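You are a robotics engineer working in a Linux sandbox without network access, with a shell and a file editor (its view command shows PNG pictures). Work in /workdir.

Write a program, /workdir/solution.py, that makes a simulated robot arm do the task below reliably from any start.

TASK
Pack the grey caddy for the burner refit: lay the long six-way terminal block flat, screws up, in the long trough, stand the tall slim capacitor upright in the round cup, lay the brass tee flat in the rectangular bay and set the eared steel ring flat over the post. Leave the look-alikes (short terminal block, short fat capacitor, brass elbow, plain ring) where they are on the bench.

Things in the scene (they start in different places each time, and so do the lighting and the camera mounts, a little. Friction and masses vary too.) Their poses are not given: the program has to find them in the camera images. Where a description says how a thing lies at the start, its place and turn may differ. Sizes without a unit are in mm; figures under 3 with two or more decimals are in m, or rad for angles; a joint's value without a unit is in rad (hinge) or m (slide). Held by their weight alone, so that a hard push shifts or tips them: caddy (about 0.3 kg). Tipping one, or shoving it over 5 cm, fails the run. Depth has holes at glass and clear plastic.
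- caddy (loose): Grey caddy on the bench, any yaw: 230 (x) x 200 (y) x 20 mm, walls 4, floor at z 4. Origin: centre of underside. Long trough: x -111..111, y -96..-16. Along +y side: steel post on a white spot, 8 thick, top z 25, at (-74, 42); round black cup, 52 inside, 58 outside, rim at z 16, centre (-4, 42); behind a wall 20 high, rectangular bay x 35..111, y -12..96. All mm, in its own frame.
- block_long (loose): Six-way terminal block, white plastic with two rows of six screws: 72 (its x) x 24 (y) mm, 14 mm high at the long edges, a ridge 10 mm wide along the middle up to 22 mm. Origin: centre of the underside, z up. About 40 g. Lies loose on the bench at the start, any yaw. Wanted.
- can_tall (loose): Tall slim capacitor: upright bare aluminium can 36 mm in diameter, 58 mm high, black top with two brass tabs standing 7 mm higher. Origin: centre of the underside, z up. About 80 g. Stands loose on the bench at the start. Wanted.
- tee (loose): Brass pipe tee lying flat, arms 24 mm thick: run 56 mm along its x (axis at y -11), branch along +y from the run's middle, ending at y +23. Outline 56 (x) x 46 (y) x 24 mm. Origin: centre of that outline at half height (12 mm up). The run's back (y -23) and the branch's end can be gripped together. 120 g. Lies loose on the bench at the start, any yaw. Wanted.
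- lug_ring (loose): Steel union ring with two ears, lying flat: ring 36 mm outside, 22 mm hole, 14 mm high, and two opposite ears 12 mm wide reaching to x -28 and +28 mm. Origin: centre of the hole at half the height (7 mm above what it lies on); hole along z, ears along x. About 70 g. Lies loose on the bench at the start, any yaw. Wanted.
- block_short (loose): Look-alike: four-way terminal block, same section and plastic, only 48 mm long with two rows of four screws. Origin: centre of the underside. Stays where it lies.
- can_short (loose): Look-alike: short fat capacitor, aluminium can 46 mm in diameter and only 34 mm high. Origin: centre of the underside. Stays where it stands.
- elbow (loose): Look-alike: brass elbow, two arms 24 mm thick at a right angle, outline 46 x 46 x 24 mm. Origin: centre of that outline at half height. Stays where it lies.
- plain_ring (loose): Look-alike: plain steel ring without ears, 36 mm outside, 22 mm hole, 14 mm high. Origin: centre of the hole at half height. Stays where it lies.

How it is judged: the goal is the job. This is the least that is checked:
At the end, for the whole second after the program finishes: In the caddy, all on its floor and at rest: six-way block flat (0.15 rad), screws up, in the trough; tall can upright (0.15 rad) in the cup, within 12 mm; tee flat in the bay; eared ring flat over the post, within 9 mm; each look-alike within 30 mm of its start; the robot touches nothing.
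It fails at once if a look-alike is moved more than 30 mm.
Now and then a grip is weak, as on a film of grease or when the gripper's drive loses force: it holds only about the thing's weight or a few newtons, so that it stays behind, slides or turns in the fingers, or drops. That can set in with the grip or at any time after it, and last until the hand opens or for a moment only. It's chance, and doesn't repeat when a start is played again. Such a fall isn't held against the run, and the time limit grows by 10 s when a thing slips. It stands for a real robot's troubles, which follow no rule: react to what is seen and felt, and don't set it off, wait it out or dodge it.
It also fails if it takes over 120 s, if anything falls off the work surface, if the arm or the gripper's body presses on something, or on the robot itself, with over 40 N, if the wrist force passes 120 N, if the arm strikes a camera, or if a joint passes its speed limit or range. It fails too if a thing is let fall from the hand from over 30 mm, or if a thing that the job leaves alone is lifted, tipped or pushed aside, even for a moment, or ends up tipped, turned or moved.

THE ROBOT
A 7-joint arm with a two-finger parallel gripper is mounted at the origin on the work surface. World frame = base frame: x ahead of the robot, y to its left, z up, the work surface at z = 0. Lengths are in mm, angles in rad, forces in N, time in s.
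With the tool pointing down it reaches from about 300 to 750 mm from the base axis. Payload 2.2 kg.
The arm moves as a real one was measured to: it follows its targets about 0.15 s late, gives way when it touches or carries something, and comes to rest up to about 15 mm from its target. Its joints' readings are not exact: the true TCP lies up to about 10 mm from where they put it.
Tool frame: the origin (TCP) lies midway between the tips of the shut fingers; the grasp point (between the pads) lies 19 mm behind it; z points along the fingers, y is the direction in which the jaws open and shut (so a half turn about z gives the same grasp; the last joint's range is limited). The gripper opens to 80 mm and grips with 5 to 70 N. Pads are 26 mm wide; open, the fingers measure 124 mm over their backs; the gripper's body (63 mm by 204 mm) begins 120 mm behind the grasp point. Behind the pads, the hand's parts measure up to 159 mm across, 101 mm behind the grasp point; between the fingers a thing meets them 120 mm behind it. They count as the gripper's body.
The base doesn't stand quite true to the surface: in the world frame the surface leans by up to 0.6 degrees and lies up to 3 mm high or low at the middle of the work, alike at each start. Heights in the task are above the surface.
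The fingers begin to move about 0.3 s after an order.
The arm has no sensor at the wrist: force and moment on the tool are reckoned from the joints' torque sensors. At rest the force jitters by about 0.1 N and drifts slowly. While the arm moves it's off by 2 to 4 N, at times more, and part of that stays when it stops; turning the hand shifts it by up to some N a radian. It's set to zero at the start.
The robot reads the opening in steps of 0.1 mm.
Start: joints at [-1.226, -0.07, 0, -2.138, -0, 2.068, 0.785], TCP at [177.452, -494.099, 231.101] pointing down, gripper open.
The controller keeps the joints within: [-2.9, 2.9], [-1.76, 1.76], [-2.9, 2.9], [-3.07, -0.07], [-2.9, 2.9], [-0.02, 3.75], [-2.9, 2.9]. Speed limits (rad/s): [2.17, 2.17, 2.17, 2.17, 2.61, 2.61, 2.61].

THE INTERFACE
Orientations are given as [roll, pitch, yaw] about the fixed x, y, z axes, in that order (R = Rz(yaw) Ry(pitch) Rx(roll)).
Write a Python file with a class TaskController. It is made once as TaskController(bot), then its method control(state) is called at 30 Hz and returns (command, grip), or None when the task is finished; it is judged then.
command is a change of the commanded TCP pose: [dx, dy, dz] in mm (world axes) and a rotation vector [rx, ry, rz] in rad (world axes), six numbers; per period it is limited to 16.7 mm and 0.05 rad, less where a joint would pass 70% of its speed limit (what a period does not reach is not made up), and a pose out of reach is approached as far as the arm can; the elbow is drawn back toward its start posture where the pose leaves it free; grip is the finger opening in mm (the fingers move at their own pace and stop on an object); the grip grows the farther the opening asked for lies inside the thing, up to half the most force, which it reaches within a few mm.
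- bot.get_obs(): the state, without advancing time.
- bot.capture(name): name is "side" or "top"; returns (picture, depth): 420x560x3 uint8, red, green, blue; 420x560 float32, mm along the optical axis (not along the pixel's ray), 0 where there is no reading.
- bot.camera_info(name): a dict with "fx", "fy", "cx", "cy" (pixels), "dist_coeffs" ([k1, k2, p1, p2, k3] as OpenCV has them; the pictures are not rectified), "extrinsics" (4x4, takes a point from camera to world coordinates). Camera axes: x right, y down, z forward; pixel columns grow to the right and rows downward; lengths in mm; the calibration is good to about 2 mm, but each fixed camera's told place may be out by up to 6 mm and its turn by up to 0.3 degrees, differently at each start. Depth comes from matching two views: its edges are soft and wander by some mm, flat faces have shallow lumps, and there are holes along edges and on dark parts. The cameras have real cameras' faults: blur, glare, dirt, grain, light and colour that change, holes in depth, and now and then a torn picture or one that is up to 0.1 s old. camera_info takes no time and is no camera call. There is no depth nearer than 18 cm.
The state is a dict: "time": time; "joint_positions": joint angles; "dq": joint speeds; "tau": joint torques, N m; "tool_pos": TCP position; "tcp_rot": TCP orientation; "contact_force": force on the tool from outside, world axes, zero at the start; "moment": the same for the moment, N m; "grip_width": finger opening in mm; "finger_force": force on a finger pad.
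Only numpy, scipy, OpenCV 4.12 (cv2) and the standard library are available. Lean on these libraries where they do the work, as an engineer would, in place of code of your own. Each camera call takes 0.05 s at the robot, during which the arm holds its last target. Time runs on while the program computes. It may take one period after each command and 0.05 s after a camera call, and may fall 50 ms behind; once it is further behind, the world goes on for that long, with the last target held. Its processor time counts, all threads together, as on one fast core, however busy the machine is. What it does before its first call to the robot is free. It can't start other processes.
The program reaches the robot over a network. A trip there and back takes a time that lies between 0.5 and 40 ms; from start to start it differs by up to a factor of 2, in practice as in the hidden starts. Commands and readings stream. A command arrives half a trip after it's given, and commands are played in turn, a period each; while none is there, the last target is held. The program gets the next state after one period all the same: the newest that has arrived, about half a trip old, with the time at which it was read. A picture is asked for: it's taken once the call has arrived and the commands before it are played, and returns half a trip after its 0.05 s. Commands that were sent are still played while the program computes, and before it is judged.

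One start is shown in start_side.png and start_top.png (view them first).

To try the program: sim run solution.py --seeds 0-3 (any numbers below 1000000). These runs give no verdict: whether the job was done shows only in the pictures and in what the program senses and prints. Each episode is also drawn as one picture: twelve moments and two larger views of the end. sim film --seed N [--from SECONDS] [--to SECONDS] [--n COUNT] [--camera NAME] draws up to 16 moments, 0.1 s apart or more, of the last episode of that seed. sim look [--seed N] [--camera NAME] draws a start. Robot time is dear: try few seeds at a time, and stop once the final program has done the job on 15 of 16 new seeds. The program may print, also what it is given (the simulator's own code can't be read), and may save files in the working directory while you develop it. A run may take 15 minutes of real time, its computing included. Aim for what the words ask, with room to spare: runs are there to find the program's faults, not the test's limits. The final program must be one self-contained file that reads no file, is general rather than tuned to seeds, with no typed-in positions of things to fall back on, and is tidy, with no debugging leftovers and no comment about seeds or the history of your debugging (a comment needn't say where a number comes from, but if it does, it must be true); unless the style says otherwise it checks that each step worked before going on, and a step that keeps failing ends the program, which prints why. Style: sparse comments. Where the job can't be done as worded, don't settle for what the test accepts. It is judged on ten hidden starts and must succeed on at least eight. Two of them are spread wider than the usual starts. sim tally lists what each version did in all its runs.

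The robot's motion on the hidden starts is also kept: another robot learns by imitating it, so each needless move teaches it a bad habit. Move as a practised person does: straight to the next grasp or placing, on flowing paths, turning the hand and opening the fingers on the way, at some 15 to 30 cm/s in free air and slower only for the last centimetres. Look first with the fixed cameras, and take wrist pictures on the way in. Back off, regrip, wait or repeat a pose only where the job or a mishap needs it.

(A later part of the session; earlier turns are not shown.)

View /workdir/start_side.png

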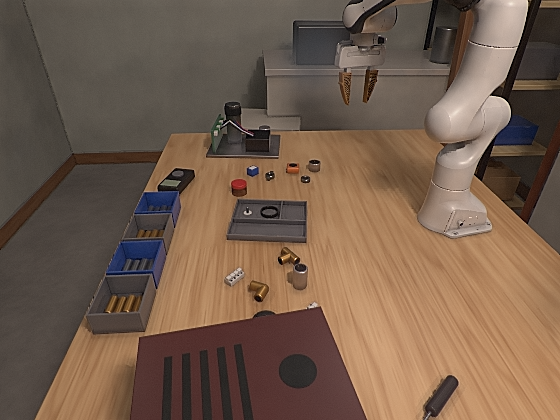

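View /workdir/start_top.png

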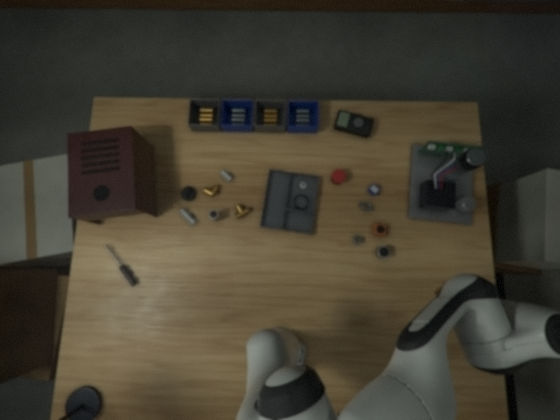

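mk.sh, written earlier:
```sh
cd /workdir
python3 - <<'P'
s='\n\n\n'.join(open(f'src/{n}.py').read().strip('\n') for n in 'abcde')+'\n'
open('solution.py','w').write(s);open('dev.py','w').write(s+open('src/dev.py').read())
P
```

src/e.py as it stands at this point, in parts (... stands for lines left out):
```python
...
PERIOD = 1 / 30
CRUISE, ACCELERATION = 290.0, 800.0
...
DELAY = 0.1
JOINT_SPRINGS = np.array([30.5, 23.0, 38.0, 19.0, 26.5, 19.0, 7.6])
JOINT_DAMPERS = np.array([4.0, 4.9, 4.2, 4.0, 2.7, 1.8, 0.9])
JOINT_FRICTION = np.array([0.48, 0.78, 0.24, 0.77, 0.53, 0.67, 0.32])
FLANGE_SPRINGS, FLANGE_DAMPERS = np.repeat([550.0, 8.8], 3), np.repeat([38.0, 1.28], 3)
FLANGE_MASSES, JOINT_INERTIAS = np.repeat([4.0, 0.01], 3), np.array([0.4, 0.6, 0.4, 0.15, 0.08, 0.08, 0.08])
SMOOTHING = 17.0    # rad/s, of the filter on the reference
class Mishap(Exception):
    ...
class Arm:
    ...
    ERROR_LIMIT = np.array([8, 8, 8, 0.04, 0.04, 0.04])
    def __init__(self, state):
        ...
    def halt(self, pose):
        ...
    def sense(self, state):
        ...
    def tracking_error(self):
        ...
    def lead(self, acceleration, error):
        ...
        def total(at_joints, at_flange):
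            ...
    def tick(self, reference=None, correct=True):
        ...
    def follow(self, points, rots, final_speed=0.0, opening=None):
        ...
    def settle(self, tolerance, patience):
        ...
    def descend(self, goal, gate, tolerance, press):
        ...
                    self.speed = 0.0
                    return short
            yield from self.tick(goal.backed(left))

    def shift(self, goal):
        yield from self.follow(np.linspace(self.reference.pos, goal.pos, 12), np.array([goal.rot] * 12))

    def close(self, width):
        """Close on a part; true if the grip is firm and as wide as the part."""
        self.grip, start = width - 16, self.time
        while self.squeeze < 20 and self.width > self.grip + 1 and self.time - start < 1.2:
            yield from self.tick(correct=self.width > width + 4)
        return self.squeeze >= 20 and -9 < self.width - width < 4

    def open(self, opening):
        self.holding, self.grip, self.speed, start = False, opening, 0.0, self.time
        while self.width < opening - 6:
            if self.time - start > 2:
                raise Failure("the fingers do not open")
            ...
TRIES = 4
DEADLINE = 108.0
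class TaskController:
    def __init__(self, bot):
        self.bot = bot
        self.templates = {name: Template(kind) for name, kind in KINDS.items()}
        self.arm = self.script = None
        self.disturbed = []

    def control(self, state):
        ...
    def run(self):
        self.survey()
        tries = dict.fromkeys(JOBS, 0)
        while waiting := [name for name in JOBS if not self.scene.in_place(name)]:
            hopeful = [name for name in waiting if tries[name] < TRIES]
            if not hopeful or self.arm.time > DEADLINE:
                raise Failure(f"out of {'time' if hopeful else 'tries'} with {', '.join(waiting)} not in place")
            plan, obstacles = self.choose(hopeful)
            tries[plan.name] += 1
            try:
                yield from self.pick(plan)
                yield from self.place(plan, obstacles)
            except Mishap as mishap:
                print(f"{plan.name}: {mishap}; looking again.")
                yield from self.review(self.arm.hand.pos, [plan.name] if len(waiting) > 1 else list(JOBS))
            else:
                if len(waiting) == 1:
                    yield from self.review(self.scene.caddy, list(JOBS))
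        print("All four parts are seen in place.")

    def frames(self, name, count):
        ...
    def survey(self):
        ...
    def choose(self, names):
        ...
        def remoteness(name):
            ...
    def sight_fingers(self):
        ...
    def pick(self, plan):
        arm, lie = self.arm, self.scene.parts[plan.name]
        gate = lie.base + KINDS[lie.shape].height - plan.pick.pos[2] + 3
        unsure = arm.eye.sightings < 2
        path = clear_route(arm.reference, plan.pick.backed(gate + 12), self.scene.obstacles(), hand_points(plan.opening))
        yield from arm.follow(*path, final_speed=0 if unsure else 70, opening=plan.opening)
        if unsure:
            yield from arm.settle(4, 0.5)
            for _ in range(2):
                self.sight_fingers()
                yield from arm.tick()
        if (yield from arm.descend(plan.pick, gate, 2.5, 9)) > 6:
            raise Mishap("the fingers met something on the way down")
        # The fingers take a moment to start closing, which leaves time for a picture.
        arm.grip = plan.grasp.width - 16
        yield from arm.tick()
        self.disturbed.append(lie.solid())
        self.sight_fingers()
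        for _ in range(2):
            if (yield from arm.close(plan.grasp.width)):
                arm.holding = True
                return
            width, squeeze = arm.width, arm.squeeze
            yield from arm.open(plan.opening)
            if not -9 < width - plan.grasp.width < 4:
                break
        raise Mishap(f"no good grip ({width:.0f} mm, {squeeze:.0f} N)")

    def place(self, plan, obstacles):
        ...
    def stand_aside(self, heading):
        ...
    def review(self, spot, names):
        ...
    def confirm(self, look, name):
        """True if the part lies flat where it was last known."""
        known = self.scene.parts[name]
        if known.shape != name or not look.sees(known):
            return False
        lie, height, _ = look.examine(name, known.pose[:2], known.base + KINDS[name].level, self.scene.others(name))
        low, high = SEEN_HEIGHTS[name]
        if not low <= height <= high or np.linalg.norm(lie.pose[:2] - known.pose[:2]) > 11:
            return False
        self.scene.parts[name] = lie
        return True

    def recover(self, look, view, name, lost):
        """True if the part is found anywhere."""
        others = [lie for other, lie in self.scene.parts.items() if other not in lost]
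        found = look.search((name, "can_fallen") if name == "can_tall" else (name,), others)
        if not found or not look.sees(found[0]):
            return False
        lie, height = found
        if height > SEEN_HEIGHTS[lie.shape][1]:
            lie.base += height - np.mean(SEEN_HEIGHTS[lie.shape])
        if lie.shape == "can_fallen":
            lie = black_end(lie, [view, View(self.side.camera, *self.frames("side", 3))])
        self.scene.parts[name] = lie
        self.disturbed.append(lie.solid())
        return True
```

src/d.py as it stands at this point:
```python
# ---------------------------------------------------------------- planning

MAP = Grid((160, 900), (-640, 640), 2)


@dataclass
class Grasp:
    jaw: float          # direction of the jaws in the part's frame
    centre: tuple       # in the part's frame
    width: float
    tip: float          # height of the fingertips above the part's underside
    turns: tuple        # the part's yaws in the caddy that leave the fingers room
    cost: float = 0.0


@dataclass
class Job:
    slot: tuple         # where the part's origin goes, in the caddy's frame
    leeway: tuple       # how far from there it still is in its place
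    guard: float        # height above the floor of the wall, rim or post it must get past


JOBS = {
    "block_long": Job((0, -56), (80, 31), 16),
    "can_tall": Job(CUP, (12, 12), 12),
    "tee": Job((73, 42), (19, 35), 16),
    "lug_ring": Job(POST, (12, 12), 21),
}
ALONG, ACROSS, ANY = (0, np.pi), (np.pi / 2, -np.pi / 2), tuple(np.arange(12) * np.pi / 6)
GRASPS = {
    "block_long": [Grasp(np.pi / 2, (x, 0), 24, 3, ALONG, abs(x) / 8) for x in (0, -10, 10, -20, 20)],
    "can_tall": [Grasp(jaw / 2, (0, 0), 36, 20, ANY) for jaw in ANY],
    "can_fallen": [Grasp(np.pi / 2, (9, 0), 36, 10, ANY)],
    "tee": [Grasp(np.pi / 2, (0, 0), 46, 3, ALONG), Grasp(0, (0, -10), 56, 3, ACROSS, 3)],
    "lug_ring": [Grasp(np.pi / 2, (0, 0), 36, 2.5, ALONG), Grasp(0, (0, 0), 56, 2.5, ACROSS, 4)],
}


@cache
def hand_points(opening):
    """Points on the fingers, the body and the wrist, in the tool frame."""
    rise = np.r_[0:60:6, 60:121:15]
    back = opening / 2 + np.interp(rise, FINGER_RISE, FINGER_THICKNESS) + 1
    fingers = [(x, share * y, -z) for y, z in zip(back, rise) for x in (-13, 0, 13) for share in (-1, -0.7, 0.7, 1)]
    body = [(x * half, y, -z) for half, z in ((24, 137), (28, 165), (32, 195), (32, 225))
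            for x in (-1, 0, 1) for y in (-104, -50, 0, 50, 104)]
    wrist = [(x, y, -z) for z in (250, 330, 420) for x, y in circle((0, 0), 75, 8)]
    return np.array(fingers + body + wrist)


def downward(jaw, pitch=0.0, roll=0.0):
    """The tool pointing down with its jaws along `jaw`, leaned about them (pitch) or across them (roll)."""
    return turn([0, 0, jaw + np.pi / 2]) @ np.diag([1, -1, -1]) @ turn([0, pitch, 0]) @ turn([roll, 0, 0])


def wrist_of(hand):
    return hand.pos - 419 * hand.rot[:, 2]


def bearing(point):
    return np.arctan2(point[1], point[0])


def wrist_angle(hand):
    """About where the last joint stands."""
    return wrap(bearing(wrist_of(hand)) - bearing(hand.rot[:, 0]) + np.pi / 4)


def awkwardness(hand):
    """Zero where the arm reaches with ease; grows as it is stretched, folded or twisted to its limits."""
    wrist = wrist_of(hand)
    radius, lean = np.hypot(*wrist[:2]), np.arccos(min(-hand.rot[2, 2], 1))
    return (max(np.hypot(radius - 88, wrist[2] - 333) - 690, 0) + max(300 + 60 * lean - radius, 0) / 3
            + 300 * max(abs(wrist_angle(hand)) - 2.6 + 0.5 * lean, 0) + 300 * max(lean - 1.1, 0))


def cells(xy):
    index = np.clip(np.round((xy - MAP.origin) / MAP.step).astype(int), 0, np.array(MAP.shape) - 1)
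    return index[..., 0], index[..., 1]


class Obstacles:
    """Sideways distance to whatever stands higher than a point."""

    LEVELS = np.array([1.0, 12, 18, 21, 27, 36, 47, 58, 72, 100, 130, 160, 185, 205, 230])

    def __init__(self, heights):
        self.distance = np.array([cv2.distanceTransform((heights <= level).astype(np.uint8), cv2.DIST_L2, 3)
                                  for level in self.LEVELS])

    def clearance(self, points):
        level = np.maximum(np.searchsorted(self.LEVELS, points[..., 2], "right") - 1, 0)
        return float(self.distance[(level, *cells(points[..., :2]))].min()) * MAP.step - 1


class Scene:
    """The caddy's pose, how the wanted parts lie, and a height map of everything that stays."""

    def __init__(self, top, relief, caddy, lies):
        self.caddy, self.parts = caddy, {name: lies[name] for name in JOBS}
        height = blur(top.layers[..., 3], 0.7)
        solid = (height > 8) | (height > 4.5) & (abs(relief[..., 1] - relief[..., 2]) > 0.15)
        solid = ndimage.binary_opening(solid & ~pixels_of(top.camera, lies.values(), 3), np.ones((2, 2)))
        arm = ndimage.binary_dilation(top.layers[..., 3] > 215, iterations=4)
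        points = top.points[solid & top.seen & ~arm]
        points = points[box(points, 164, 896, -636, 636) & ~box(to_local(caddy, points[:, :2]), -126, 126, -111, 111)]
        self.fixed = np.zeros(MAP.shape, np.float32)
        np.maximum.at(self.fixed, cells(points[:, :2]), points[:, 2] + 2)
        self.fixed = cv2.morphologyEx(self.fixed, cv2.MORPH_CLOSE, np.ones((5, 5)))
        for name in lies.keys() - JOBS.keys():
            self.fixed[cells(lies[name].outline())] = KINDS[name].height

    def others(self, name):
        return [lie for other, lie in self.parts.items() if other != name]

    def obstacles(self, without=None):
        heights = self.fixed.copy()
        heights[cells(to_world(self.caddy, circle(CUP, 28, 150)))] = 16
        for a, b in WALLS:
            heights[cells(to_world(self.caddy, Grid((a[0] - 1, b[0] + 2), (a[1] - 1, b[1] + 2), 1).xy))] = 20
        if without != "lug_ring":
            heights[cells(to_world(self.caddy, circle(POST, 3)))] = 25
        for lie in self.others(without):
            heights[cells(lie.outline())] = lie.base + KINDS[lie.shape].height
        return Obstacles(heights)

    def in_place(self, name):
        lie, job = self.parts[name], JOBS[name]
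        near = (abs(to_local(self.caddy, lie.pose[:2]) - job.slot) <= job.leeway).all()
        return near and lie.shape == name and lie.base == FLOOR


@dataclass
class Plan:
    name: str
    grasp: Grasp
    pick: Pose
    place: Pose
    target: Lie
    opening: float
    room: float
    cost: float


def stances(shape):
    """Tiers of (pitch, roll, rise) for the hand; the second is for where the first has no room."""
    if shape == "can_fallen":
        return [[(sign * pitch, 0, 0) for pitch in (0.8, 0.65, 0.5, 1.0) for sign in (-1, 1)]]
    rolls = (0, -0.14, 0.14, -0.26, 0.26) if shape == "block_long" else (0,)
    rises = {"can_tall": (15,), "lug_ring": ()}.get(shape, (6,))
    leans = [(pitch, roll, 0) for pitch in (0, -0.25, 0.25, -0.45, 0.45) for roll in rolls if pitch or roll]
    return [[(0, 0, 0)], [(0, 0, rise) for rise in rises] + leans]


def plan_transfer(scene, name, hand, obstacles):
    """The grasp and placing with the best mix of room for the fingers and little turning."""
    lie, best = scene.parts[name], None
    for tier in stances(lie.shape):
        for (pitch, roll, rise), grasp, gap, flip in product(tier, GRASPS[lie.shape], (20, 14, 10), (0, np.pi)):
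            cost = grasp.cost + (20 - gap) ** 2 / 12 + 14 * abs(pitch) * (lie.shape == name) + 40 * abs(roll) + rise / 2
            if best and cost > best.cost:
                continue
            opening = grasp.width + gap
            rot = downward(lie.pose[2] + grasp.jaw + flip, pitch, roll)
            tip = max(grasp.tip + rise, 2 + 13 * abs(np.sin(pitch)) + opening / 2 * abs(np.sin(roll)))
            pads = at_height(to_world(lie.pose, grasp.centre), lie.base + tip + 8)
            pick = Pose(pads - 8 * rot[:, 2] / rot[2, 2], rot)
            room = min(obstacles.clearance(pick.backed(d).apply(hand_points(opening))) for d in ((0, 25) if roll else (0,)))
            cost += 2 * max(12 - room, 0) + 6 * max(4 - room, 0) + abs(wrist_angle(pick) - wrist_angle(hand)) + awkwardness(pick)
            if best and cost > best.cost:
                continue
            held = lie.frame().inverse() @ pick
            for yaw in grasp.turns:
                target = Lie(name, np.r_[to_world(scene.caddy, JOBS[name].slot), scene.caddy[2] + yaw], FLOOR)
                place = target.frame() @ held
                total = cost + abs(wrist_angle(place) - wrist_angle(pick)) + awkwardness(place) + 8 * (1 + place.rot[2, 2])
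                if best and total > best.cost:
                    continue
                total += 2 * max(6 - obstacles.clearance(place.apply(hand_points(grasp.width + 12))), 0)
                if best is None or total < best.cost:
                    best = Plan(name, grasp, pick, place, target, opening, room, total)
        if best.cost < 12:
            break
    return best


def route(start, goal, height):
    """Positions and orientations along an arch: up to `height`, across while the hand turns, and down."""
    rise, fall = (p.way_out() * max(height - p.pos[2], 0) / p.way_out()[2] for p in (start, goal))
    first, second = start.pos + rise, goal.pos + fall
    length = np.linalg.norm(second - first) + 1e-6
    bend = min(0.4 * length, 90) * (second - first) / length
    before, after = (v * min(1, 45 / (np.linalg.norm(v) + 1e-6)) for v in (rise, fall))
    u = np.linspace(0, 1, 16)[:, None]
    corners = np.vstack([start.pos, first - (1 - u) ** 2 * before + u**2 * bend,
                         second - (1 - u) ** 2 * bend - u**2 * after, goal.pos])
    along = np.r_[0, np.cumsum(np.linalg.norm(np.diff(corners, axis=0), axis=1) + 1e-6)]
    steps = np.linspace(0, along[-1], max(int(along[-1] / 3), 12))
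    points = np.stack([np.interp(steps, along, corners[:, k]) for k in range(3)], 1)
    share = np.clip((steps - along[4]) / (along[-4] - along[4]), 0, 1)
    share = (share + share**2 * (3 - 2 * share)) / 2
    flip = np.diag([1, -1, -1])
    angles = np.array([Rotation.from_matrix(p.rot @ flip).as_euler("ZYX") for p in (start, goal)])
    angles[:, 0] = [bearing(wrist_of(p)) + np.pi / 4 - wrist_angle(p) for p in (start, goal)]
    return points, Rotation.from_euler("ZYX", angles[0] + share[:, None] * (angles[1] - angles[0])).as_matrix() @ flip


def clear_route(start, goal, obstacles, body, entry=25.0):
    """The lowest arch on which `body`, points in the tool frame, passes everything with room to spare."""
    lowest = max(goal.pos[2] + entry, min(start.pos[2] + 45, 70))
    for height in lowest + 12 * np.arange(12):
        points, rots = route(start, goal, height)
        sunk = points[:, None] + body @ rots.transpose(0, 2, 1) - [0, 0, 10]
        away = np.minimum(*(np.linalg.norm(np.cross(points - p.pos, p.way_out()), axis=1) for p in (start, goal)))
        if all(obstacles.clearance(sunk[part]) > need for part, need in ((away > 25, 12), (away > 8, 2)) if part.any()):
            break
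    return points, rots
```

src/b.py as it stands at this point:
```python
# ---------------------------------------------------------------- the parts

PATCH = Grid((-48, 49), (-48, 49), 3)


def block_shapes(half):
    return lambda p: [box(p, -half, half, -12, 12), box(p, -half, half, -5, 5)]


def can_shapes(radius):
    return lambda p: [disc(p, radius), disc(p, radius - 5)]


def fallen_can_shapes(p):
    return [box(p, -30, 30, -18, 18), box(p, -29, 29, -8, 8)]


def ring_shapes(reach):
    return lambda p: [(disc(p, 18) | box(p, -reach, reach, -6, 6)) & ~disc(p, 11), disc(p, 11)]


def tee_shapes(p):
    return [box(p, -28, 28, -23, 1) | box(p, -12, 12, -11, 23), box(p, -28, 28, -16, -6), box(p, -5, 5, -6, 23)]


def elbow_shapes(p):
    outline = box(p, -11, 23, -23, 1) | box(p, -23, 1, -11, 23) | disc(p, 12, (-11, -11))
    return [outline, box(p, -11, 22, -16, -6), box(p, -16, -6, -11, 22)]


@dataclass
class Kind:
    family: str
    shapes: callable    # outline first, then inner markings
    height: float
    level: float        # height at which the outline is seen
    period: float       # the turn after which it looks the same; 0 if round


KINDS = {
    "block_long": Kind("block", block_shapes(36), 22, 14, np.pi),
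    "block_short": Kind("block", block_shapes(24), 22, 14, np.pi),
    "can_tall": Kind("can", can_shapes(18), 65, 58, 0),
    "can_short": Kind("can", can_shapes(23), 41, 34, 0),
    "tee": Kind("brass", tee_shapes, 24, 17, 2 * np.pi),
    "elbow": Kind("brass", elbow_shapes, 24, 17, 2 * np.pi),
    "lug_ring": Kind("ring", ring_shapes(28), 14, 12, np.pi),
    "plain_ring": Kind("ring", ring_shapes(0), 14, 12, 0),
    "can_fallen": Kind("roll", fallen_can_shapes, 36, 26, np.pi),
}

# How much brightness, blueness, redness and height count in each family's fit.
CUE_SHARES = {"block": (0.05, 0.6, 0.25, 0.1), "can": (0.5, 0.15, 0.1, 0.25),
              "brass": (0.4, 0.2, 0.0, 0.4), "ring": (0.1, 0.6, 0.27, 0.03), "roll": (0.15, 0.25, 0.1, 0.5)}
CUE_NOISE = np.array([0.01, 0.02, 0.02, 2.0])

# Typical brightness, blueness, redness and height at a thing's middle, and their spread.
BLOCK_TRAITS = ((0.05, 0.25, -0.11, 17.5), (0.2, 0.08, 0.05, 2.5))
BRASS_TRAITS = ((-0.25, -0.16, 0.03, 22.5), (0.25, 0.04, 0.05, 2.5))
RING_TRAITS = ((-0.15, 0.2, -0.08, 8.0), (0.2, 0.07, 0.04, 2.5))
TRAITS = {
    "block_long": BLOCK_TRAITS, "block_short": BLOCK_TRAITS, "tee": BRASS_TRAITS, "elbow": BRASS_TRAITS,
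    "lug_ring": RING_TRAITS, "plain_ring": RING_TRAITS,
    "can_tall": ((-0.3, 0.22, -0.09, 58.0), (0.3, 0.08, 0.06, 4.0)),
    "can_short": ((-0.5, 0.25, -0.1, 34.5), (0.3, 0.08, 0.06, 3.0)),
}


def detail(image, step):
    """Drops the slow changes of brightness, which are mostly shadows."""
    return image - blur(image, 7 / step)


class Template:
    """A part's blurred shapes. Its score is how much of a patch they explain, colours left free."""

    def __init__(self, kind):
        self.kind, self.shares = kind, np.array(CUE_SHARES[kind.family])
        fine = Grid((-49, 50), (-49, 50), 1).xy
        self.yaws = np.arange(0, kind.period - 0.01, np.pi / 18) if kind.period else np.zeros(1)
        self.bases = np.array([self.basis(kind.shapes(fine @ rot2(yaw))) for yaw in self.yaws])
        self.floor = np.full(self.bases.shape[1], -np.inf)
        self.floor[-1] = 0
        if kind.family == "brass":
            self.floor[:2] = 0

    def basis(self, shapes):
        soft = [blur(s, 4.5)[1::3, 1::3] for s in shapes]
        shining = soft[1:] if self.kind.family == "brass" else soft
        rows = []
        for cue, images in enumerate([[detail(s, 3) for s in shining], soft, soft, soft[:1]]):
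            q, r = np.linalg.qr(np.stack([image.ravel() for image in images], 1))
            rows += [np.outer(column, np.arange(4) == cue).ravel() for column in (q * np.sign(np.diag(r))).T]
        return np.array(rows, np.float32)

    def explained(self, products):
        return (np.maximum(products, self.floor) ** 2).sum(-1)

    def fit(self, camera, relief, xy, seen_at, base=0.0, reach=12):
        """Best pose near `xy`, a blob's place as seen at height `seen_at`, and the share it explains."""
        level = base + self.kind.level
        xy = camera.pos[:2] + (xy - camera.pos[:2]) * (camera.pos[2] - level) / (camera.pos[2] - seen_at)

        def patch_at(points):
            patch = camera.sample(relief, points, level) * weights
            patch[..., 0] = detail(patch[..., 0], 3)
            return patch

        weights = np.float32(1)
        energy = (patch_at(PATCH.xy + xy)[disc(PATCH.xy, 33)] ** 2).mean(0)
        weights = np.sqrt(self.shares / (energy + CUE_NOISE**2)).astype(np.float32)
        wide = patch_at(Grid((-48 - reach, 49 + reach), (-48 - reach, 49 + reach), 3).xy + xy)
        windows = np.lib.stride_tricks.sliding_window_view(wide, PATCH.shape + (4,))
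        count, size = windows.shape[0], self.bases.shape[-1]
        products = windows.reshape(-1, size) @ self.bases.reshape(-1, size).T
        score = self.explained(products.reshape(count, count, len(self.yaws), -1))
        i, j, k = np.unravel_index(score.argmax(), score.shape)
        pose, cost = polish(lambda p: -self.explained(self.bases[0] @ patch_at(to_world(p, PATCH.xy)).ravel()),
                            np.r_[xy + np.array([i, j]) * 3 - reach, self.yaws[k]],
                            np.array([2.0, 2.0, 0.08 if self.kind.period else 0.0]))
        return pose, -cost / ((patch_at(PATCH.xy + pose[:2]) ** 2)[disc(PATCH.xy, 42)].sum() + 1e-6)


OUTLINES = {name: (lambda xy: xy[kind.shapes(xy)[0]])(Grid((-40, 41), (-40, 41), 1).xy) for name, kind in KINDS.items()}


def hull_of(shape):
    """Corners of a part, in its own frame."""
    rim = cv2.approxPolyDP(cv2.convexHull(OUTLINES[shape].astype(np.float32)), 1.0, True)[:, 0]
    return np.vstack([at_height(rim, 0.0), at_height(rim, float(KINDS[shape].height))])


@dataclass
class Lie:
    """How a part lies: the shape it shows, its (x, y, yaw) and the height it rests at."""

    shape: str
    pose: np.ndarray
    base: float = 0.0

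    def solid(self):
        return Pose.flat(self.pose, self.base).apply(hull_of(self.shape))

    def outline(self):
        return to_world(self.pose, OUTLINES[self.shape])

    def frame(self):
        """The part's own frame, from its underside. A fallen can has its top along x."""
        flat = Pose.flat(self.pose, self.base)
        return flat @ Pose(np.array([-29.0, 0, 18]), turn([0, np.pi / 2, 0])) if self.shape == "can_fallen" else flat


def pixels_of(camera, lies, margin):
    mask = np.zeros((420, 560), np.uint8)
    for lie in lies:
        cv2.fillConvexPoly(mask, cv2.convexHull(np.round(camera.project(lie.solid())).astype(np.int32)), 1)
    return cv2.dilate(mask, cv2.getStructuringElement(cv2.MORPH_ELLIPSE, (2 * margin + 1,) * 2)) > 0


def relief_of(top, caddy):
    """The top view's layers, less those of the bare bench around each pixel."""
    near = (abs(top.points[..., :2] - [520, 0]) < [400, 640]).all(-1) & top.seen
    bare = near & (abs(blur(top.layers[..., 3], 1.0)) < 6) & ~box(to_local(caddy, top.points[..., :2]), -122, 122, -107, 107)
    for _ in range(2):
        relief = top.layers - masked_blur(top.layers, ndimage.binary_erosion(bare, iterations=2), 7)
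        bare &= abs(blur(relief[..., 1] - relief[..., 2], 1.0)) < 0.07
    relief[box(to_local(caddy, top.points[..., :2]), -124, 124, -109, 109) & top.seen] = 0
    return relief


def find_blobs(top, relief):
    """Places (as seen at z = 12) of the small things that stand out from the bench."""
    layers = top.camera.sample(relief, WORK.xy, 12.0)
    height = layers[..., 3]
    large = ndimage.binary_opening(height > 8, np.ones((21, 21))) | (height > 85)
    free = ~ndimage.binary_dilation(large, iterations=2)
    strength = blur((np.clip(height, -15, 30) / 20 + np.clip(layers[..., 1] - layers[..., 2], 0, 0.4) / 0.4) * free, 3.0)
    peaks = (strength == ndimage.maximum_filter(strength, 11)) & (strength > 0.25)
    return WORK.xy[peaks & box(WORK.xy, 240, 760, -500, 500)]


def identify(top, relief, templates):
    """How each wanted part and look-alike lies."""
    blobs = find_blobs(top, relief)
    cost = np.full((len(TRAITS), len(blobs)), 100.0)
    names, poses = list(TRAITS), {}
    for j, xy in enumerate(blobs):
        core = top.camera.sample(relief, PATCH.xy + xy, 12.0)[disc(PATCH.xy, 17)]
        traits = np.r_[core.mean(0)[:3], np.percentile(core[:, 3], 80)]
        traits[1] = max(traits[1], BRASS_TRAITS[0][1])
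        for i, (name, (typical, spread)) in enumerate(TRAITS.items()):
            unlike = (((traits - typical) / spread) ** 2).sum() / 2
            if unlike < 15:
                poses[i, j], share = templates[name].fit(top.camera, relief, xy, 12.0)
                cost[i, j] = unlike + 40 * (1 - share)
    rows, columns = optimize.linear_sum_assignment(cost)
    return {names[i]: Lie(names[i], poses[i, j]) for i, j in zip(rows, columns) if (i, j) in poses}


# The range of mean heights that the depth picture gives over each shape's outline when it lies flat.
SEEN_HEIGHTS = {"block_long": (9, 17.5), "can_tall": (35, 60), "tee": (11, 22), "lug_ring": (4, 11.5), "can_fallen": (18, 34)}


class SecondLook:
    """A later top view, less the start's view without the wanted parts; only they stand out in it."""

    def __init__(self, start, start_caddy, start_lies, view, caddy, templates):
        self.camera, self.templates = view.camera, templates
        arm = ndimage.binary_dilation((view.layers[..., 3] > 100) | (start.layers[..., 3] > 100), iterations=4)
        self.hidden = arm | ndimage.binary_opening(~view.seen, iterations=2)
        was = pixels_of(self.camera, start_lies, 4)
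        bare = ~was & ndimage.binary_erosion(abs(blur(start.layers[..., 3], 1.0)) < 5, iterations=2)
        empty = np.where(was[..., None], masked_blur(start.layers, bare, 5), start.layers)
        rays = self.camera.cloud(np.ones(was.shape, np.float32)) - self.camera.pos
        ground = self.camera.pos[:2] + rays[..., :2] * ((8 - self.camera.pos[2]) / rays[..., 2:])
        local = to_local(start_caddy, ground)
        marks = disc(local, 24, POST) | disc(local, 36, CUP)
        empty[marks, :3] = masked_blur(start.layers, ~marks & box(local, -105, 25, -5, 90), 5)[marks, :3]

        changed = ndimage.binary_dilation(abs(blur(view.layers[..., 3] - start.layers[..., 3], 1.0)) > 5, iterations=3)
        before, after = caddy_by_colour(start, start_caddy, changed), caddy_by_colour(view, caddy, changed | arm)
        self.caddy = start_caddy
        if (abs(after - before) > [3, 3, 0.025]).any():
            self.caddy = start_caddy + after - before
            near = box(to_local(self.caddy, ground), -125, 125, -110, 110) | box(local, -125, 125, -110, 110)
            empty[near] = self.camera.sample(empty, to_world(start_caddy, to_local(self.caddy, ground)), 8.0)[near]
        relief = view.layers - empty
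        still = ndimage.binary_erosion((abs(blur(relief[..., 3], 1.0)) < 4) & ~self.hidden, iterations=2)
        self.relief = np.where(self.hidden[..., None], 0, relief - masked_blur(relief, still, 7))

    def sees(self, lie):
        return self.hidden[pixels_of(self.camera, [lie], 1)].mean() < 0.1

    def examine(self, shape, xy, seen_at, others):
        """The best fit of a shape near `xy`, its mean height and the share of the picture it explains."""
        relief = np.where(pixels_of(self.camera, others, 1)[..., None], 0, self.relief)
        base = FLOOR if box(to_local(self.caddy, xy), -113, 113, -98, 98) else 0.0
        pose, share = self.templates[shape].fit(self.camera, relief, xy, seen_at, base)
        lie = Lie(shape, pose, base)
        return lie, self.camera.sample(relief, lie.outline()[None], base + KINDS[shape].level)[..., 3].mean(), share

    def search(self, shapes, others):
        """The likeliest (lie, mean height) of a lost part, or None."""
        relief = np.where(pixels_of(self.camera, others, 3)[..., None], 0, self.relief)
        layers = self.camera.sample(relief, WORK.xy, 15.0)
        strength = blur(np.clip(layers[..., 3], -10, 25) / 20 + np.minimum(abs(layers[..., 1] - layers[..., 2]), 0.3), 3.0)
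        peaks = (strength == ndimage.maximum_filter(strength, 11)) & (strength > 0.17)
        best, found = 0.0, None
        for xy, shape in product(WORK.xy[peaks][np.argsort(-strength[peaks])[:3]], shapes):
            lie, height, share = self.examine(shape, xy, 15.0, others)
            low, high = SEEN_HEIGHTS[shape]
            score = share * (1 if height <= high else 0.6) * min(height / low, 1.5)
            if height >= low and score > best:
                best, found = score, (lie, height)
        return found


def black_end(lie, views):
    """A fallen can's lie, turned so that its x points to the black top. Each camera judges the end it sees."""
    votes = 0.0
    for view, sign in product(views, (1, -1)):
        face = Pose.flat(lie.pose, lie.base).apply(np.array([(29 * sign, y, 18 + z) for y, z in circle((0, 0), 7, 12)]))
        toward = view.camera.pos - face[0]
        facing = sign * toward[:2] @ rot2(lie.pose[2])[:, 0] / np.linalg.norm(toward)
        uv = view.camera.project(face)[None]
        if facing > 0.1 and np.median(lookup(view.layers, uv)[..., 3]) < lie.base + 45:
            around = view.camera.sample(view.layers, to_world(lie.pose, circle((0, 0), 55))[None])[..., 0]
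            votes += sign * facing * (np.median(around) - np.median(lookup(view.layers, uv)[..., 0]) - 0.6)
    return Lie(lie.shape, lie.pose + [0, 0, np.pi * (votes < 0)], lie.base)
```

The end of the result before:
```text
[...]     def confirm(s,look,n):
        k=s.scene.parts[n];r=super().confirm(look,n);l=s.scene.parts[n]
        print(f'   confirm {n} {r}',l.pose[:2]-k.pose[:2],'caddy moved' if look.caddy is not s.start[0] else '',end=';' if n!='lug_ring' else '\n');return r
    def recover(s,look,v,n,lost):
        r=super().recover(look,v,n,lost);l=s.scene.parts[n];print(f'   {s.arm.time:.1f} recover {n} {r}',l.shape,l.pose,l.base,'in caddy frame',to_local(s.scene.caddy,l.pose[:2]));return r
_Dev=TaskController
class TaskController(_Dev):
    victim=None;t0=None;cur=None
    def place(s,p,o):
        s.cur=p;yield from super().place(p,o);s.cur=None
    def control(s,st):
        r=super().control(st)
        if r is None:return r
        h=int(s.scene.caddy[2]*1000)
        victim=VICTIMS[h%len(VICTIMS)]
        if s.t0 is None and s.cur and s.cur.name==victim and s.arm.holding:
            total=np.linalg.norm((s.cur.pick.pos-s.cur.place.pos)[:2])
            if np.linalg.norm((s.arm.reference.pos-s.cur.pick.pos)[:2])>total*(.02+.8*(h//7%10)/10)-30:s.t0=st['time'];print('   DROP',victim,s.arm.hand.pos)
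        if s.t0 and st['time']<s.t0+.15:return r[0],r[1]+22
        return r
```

```bash
cd /workdir && export OMP_NUM_THREADS=1 && cat > gw.py <<'P'
import pickle,numpy as np
for k in range(13):
    try: L=pickle.load(open(f'data/r{k}.pkl','rb'))
    except Exception as e: print(k,e); continue
    T=L['ticks'];out=[]
    for a,b in zip(T,T[1:]):
        if a[0]['finger_force']<20<=b[0]['finger_force']: out.append((round(b[0]['grip_width']-(b[5]+16),1),round(b[0]['finger_force'])))
    print(k,out)
P
python3 gw.py; cat end.py; cat rv.py; ls data | head -80; sim tally
```

```text
0 [(-2.7, 35), (-2.6, 35), (-2.5, 35), (-3.9, 22)]
1 [(-2.5, 35), (-2.5, 35), (-2.6, 35), (-3.9, 23)]
2 [(-2.6, 35), (-2.3, 35), (-2.4, 35), (-4.0, 35), (-4.6, 25)]
3 [(-2.6, 35), (-2.5, 35), (-2.7, 35), (-3.9, 22)]
4 [(-2.5, 35), (-3.9, 23), (-2.6, 35), (-2.5, 35)]
5 [(-2.7, 35), (-2.5, 35), (-2.6, 35), (-4.1, 35)]
6 [(-2.3, 35), (-2.6, 35), (-2.7, 35), (-3.9, 25)]
7 [(-2.5, 35), (-2.6, 35), (-3.5, 35), (-6.1, 35)]
8 []
9 [(-2.5, 35), (-2.7, 35), (-4.1, 35), (-2.6, 35)]
10 [(-2.6, 35), (-2.7, 35), (-4.0, 35), (-2.5, 35), (-2.7, 35)]
11 [(-2.6, 35), (-2.5, 35), (-2.7, 35), (-4.1, 35), (-7.1, 35), (-6.6, 35)]
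12 [(-2.5, 35), (-3.9, 23), (-2.1, 35), (-2.6, 35), (-3.4, 35), (0.3, 35), (-26.6, 33), (0.0, 20), (-1.1, 35), (-26.1, 35), (-2.9, 36)]
from solution import *
import pickle,sys
def load(k):
    L=pickle.load(open(f'data/r{k}.pkl','rb'));L['caps']=[(n,st,(f[0],f[1].astype(np.float32)/8)) for n,st,f in L['caps']];C={}
    for n in('top','side'):
        c=C[n]=Camera(L[n+'_info']);c.rot,c.pos,c.depth_scale=L['cams'][n]
    return L,C
if __name__=='__main__':
  T=[]
  for k in eval(sys.argv[1]):
    L,C=load(k);p=L['caddy'];c=C['side'];q=c.project(at_height(p[:2],15.));F=np.linalg.norm(c.pos-at_height(p[:2],0.))/c.focal[0]*1.55;M=np.array([[F,0,240-F*q[0]],[0,F,165-F*q[1]]])
    im=cv2.warpAffine(L['final'][...,::-1].copy(),M,(480,320),flags=cv2.INTER_CUBIC);im=np.clip(im*(125/np.median(im)),0,255).astype(np.uint8)
    for P in(at_height(circle(POST,18,8),18.),at_height([POST],25.),at_height(circle(CUP,18,8),62.)):
        for q in c.project(at_height(to_world(p,P[:,:2]),P[:,2])):cv2.circle(im,tuple((M@np.r_[q,1]).round().astype(int).tolist()),1,(0,255,0),-1)
    cv2.putText(im,str(k),(5,20),0,.7,(255,255,255),2);T.append(im)
  while len(T)%4:T.append(T[0]*0)
  cv2.imwrite('o.png',np.vstack([np.hstack(T[i:i+4]) for i in range(0,len(T),4)]))
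from end import *
def looks(k):
    L,C=load(k);tops=[c[2] for c in L['caps'] if c[0]=='top'];cam=C['top'];t0=View(cam,*merge_frames(tops[:6]))
    return L,C,t0,[View(cam,*merge_frames(tops[i:i+4])) for i in range(6,len(tops)-3,4)]
if __name__=='__main__':
  TP={n:Template(k) for n,k in KINDS.items()};T=[]
  for k,I in eval(sys.argv[1]):
    L,C,t0,V=looks(k);cad=caddy_from_above(t0,rough_caddy(t0));lies=identify(t0,relief_of(t0,cad),TP)
    for i in I:
        v=V[i];lk=SecondLook(t0,cad,[lies[n] for n in JOBS],v,cad,TP);print(k,i,lk.caddy-cad);G=Grid((250,790),(-470,470),1.5).xy[::-1,::-1]
        O=v.camera.sample(lk.relief,G,10.);P=v.camera.sample(v.picture,G,10.)
        T.append(np.hstack([P[...,::-1]*130/np.median(P)]+[np.dstack([128+O[...,c]*s]*3) for c,s in((0,150),(3,5))]).clip(0,255).astype(np.uint8))
  cv2.imwrite('o.png',np.vstack(T))
c0.pkl
c1.pkl
c10.pkl
c11.pkl
c12.pkl
c13.pkl
c14.pkl
c15.pkl
c16.pkl
c17.pkl
c18.pkl
c19.pkl
c2.pkl
c20.pkl
c21.pkl
c22.pkl
c23.pkl
c24.pkl
c25.pkl
c26.pkl
c27.pkl
c28.pkl
c29.pkl
c3.pkl
c30.pkl
c31.pkl
c32.pkl
c33.pkl
c34.pkl
c35.pkl
c4.pkl
c5.pkl
c6.pkl
c7.pkl
c8.pkl
c9.pkl
e0.pkl
e1.pkl
e2.pkl
e3.pkl
e4.pkl
obs.pkl
r0.pkl
r1.pkl
r10.pkl
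r11.pkl
r12.pkl
r2.pkl
r3.pkl
r4.pkl
r5.pkl
r6.pkl
r7.pkl
r8.pkl
r9.pkl
s0.pkl
s1.pkl
s2.pkl
s24.pkl
s3.pkl
s5.pkl
s6.pkl
s8.pkl
sg.pkl
version 1, cap.py: 1 runs, on seeds 0; peak wrist force 0 N, highest fall 0 mm, largest shift of a thing to be left alone 0 mm
version 2, cap.py: 11 runs, on seeds 1-11; peak wrist force 0 N, highest fall 0 mm, largest shift of a thing to be left alone 0 mm
version 3, ex.py: 1 runs, on seeds 0; peak wrist force 28 N, highest fall 0 mm, largest shift of a thing to be left alone 0 mm
version 4, cap.py: 24 runs, on seeds 12-35; peak wrist force 0 N, highest fall 0 mm, largest shift of a thing to be left alone 0 mm
version 5, ex.py: 4 runs, on seeds 1-4; peak wrist force 27 N, highest fall 0 mm, largest shift of a thing to be left alone 0 mm
version 6, dev.py: 2 runs, on seeds 0-1; peak wrist force 13 N, highest fall 89 mm, largest shift of a thing to be left alone 0 mm
version 7, dev.py: 8 runs, on seeds 2-9; peak wrist force 8 N, highest fall 0 mm, largest shift of a thing to be left alone 0 mm
version 8, touch.py: 1 runs, on seeds 8; peak wrist force 10 N, highest fall 0 mm, largest shift of a thing to be left alone 0 mm
version 9, drop.py: 4 runs, on seeds 10-13; peak wrist force 14 N, highest fall 38 mm, largest shift of a thing to be left alone 89 mm
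The program as it stands hasn't run.
```

```bash
cd /workdir && export OMP_NUM_THREADS=1 && cat > sc.py <<'P'
from end import *
T=[]
for k in (0,1,2,3,4,5,6,7,9,10,11):
    L,C=load(k);p=L['parts']['block_long'];c=C['side']
    G=Grid((-50,50),(-30,30),.4).xy
    im=c.sample(L['final'].astype(np.float32),to_world(p,G),4+16.)
    im=np.clip(im[...,::-1]*170/np.percentile(im,90),0,255).astype(np.uint8).copy();cv2.putText(im,str(k),(5,20),0,.7,(0,0,255),2);T.append(im)
cv2.imwrite('o.png',np.hstack(T))
P
python3 sc.py
```

View /workdir/o.png

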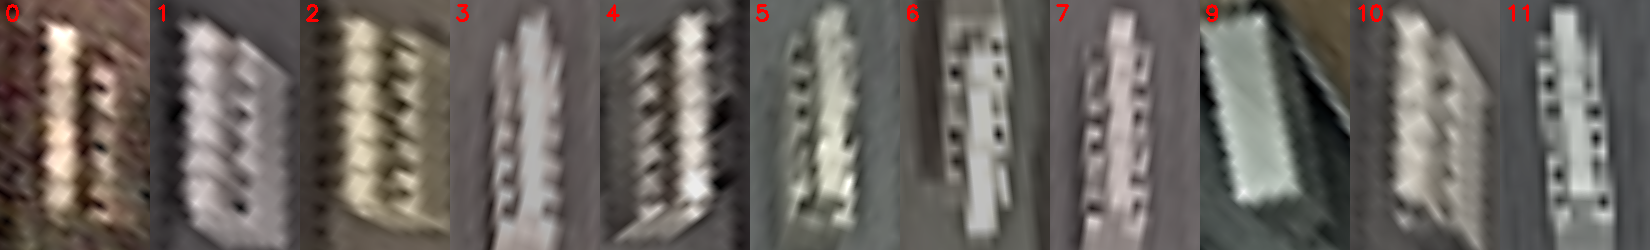

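```bash
cd /workdir && export OMP_NUM_THREADS=1 && cat t4.py | head -30; cat > sc2.py <<'P'
from end import *
def screws(cam,pic,pose,base):
    g=Grid((-30,30),(-20,21),1).xy
    b=cam.sample(colour_features(pic)[...,0].copy(),to_world(pose,g),base+15.)
    r=b-ndimage.gaussian_filter1d(b,5,axis=0,mode='nearest')
    w=np.hanning(62)[1:-1,None]**.5
    amp=abs((r*w*np.exp(2j*np.pi*g[...,0]/12)).sum(0))*2/w.sum()
    return amp.max(),r[8:-8].std(0).max()
for k in (0,1,2,3,4,5,6,7,9,10,11):
    L,C=load(k);p=L['parts']['block_long']
    tops=[c[2] for c in L['caps'] if c[0]=='top'];sides=[c[2] for c in L['caps'] if c[0]=='side']
    t0=View(C['top'],*merge_frames(tops[:6]));TP={n:Template(x) for n,x in KINDS.items()};cad=caddy_from_above(t0,rough_caddy(t0));lies=identify(t0,relief_of(t0,cad),TP)
    print(k,np.round(screws(C['side'],L['final'],p,4.),3),np.round(screws(C['side'],merge_frames(sides[:3])[0],lies['block_long'].pose,0.),3),np.round(screws(C['side'],L['final'],lies['block_long'].pose,0.),3))
P
python3 sc2.py
```

```text
import solution,pickle,time
from solution import *
_l=optimize.linear_sum_assignment
def spy(c):identify.cost=c;return _l(c)
optimize.linear_sum_assignment=spy
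def setup(k):
    d=pickle.load(open(f'data/c{k}.pkl','rb'));V={}
    for c,tr in(('top',.35),('side',.85)):
        cam=Camera(d[c+'_info']);pic,dp=merge_frames(d[c]);cam.level(dp,tr);V[c]=View(cam,pic,dp);V[c].pic=pic
    return V['top'],V['side']
from multiprocessing import Pool
import sys
TP={n:Template(k) for n,k in KINDS.items()}
def wire(n):
    if n=='block_long': return [at_height([(-36,-12),(36,-12),(36,12),(-36,12),(-36,-12)],14.),at_height([(-36,-5),(36,-5),(36,5),(-36,5),(-36,-5)],22.)]
    if n=='can_tall': return [at_height(circle((0,0),18,12),58.),at_height(circle((0,0),18,12),0.)]
    if n=='lug_ring': return [at_height(circle((0,0),18,12),14.),at_height([(28,6),(28,-6),(-28,-6),(-28,6)],14.)]
    c=circle((0,0),12,10)
    return [np.c_[np.full(10,x),c[:,0]-11,c[:,1]+12] for x in(-28,28)]+[np.c_[c[:,0],np.full(10,23),c[:,1]+12]]
def one(k):
    top,side=setup(k);p0=rough_caddy(top);p1=caddy_from_above(top,p0);match_grain(top,side);p2=CaddyFit(side,p1,.8).refine(p1,7)
    side.camera.move(p2[:2],(p1-p2)[:2]*[.4,1])
    t=time.process_time();rel=relief_of(top,p1);P=identify(top,rel,TP);t=time.process_time()-t;C=identify.cost
    r,c=optimize.linear_sum_assignment(C);mar=[]
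    for i in(0,2,4,6):
        D=C.copy();D[i,c[i]]=1000;a,b=optimize.linear_sum_assignment(D);mar.append(D[a,b].sum()-C[r,c].sum())
    T=[]
    for n in('block_long','can_tall','tee','lug_ring'):
      for v in((top,side) if n in('tee','lug_ring') else (side,)):
        p=P[n];q=v.camera.project(at_height(p[:2],30. if n=='can_tall' else 10.));F=np.linalg.norm(v.camera.pos-at_height(p[:2],0.))/v.camera.focal[0]*1.8;M=np.array([[F,0,80-F*q[0]],[0,F,75-F*q[1]]])
0 [0.751 0.71 ] [1.18  0.908] [0.049 0.063]
1 [0.326 0.376] [0.355 0.357] [0.011 0.017]
2 [0.604 0.488] [0.907 0.776] [0.013 0.019]
3 [0.204 0.181] [1.012 0.905] [0.011 0.013]
4 [0.547 0.507] [0.368 0.408] [0.009 0.015]
5 [0.483 0.404] [0.892 0.876] [0.068 0.114]
6 [0.668 0.661] [0.528 0.487] [0.017 0.033]
7 [0.367 0.31 ] [0.966 0.744] [0.008 0.011]
9 [0.233 0.422] [0.084 0.15 ] [0.007 0.01 ]
10 [0.18  0.156] [0.504 0.509] [0.009 0.016]
11 [0.737 0.644] [0.316 0.245] [0.008 0.019]
```

```bash
cd /workdir && export OMP_NUM_THREADS=1 && cat > sc2.py <<'P'
from end import *
def screws(cam,pic,pose,base):
    g=Grid((-36,37),(-16,17),1).xy
    b=cam.sample(pic.mean(2).astype(np.float32),to_world(pose,g),base+15.)
    d=cv2.morphologyEx(b,cv2.MORPH_BLACKHAT,np.ones((11,1),np.uint8))/np.percentile(b,90)
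    return d.mean(0).max(),np.percentile(d,97)
for k in (0,1,2,3,4,5,6,7,9,10,11):
    L,C=load(k);p=L['parts']['block_long']
    tops=[c[2] for c in L['caps'] if c[0]=='top'];sides=[c[2] for c in L['caps'] if c[0]=='side']
    t0=View(C['top'],*merge_frames(tops[:6]));TP={n:Template(x) for n,x in KINDS.items()};cad=caddy_from_above(t0,rough_caddy(t0));lies=identify(t0,relief_of(t0,cad),TP)
    print(k,np.round(screws(C['side'],L['final'],p,4.),3),np.round(screws(C['side'],merge_frames(sides[:3])[0],lies['block_long'].pose,0.),3),np.round(screws(C['side'],L['final'],lies['block_long'].pose,0.),3))
P
python3 sc2.py
```

```text
0 [0.152 0.323] [0.246 0.436] [0.052 0.12 ]
1 [0.177 0.326] [0.139 0.279] [0.01  0.038]
2 [0.213 0.393] [0.241 0.394] [0.011 0.044]
3 [0.129 0.263] [0.273 0.524] [0.008 0.024]
4 [0.163 0.333] [0.125 0.272] [0.006 0.022]
5 [0.153 0.325] [0.101 0.24 ] [0.077 0.225]
6 [0.183 0.346] [0.145 0.271] [0.014 0.079]
7 [0.185 0.372] [0.155 0.292] [0.006 0.03 ]
9 [0.033 0.124] [0.048 0.136] [0.006 0.014]
10 [0.092 0.223] [0.261 0.414] [0.008 0.033]
11 [0.181 0.393] [0.149 0.284] [0.008 0.032]
```

```bash
cd /workdir && export OMP_NUM_THREADS=1 && python3 - <<'P'
import re
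def sub(f,a,b):
    s=open(f).read(); assert s.count(a)==1,(f,a,s.count(a)); open(f,'w').write(s.replace(a,b))
# grip check
sub('src/e.py','''    def close(self, width):
        """Close on a part; true if the grip is firm and as wide as the part."""
        self.grip, start = width - 16, self.time
        while self.squeeze < 20 and self.width > self.grip + 1 and self.time - start < 1.2:
            yield from self.tick(correct=self.width > width + 4)
        return self.squeeze >= 20 and -9 < self.width - width < 4
''','''    def close(self, width):
        """Close on a part; true if the grip is firm."""
        self.grip, start = width - 16, self.time
        while self.squeeze < 20 and self.width > self.grip + 1 and self.time - start < 1.2:
            yield from self.tick(correct=self.width > width + 4)
        return self.squeeze >= 20
''')
sub('src/e.py','''            if (yield from arm.close(plan.grasp.width)):
                arm.holding = True
                return
            width, squeeze = arm.width, arm.squeeze
            yield from arm.open(plan.opening)
            if not -9 < width - plan.grasp.width < 4:
                break
''','''            firm = yield from arm.close(plan.grasp.width)
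            width, squeeze = arm.width, arm.squeeze
            # A firm grip reads narrower than the part, unless something else is between the jaws too.
            fits = -9 < width - plan.grasp.width < (-1 if firm else 2)
            if firm and fits:
                arm.holding = True
                return
            yield from arm.open(plan.opening)
            if not fits:
                self.scene.missed.append(plan.grasp)
                break
''')
sub('src/e.py','''            raise Mishap("the fingers met something on the way down")''','''            self.scene.missed.append(plan.grasp)
            raise Mishap("the fingers met something on the way down")''')
sub('src/d.py','''{name: lies[name] for name in JOBS}
''','''{name: lies[name] for name in JOBS}
        self.missed = []
''')
sub('src/d.py','''            cost = grasp.cost + (20 - gap) ** 2 / 12 + 14 * abs(pitch) * (lie.shape == name) + 40 * abs(roll) + rise / 2
''','''            cost = grasp.cost + 10 * scene.missed.count(grasp) + (20 - gap) ** 2 / 12
            cost += 14 * abs(pitch) * (lie.shape == name) + 40 * abs(roll) + rise / 2
''')
sub('src/d.py','''    "lug_ring": [Grasp(np.pi / 2, (0, 0), 36, 2.5, ALONG), Grasp(0, (0, 0), 56, 2.5, ACROSS, 4)],
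''','''    "lug_ring": [*(Grasp(np.pi / 2 + skew, (0, 0), 36, 2.5, (-skew, np.pi - skew), 25 * skew**2)
                   for skew in (0, -0.3, 0.3, -0.55, 0.55)), Grasp(0, (0, 0), 56, 2.5, ACROSS, 4)],
''')
# second look
sub('src/b.py','''        changed = ndimage.binary_dilation(abs(blur(view.layers[..., 3] - start.layers[..., 3], 1.0)) > 5, iterations=3)
        before, after = caddy_by_colour(start, start_caddy, changed), caddy_by_colour(view, caddy, changed | arm)
        self.caddy = start_caddy
        if (abs(after - before) > [3, 3, 0.025]).any():
            self.caddy = start_caddy + after - before
''','''        self.caddy = caddy
        if self.hidden[box(to_local(caddy, ground), -130, 130, -115, 115)].mean() < 0.1:
            if np.linalg.norm((rough_caddy(view) - start_caddy)[:2]) > 35:
                raise Failure("the caddy has been pushed away")
            changed = ndimage.binary_dilation(abs(blur(view.layers[..., 3] - start.layers[..., 3], 1.0)) > 5, iterations=3)
            shift = caddy_by_colour(view, caddy, changed | arm) - caddy_by_colour(start, start_caddy, changed)
            self.caddy = start_caddy + shift if (abs(shift) > [3, 3, 0.025]).any() else start_caddy
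        if self.caddy is not start_caddy:
''')
sub('src/b.py','if height >= low and score > best:','if height >= low and share > 0.2 and score > best:')
s=open('src/b.py').read().rstrip('\n')+'''


def shows_screws(lie, camera, picture):
    """True if a row of dark spots runs along the block."""
    bright = camera.sample(picture.mean(2), to_world(lie.pose, Grid((-36, 37), (-16, 17), 1).xy), lie.base + 15)
    spots = cv2.morphologyEx(bright, cv2.MORPH_BLACKHAT, np.ones((11, 1), np.uint8))
    return spots.mean(0).max() > 0.06 * np.percentile(bright, 90)
'''
open('src/b.py','w').write(s)
sub('src/e.py','''        print("All four parts are seen in place.")''','''        block = self.scene.parts["block_long"]
        if "block_long" in self.strayed and not shows_screws(block, self.side.camera, self.frames("side", 3)[0]):
            raise Failure("the block is in the trough, but its screws are not seen; it may have turned over")
        print("All four parts are seen in place.")''')
sub('src/e.py','self.disturbed = []','self.disturbed, self.strayed = [], set()')
sub('src/e.py','''        self.scene.parts[name] = lie
        self.disturbed.append(lie.solid())
        return True''','''        self.scene.parts[name] = lie
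        self.disturbed.append(lie.solid())
        self.strayed.add(name)
        return True''')
P
sh mk.sh; cat > rv2.py <<'P'
from rv import *
import time
TP={n:Template(k) for n,k in KINDS.items()}
for k in range(13):
    if k==8: continue
    L,C,t0,V=looks(k);cad=caddy_from_above(t0,rough_caddy(t0));rel=relief_of(t0,cad);lies=identify(t0,rel,TP)
    for i,v in enumerate(V):
        t=time.process_time()
        try: lk=SecondLook(t0,cad,[lies[n] for n in JOBS],v,cad,TP)
        except Failure as e: print(k,i,e);continue
        t=time.process_time()-t
        print(k,i,'%.2fs'%t,np.round(lk.caddy-cad,2),'rough',np.round((rough_caddy(v)-cad)[:2]),'hid %.2f'%lk.hidden[pixels_of(lk.camera,[Lie('can_short',np.r_[to_world(cad,(x,y)),0]) for x in(-100,-50,0,50,100) for y in(-90,-45,0,45,90)],2)].mean())
        if k==12 and i==0:
            sc=Scene(t0,rel,cad,lies);f=lk.search(('lug_ring',),[lies[n] for n in JOBS if n!='lug_ring' ]);print(f)
P
python3 rv2.py
```

```text
0 0 0.79s [0. 0. 0.] rough [3. 0.] hid 0.00
1 0 0.84s [0. 0. 0.] rough [-3. -0.] hid 0.00
2 0 0.79s [0. 0. 0.] rough [-2. -3.] hid 0.00
3 0 0.68s [0. 0. 0.] rough [-2. -3.] hid 0.00
4 0 0.75s [0. 0. 0.] rough [ 4. -2.] hid 0.00
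5 0 0.66s [0. 0. 0.] rough [2. 2.] hid 0.00
6 0 0.68s [0. 0. 0.] rough [-2.  0.] hid 0.00
7 0 0.65s [0. 0. 0.] rough [ 2. -2.] hid 0.00
9 0 0.74s [0. 0. 0.] rough [2. 1.] hid 0.00
9 1 0.82s [0. 0. 0.] rough [2. 1.] hid 0.00
10 0 0.67s [0. 0. 0.] rough [ 2. -1.] hid 0.00
10 1 0.68s [0. 0. 0.] rough [ 2. -1.] hid 0.00
11 0 0.63s [0. 0. 0.] rough [ 0. -2.] hid 0.00
11 1 0.62s [0. 0. 0.] rough [-4. -2.] hid 0.00
12 0 0.62s [0. 0. 0.] rough [6. 2.] hid 0.00
(Lie(shape='lug_ring', pose=array([ 4.84614085e+02, -1.31074921e+01, -1.74440403e-01]), base=4.0), np.float32(13.064288))
12 1 0.13s [0. 0. 0.] rough [-246. -226.] hid 0.74
12 2 the caddy has been pushed away
12 3 the caddy has been pushed away
12 4 the caddy has been pushed away
12 5 the caddy has been pushed away
```

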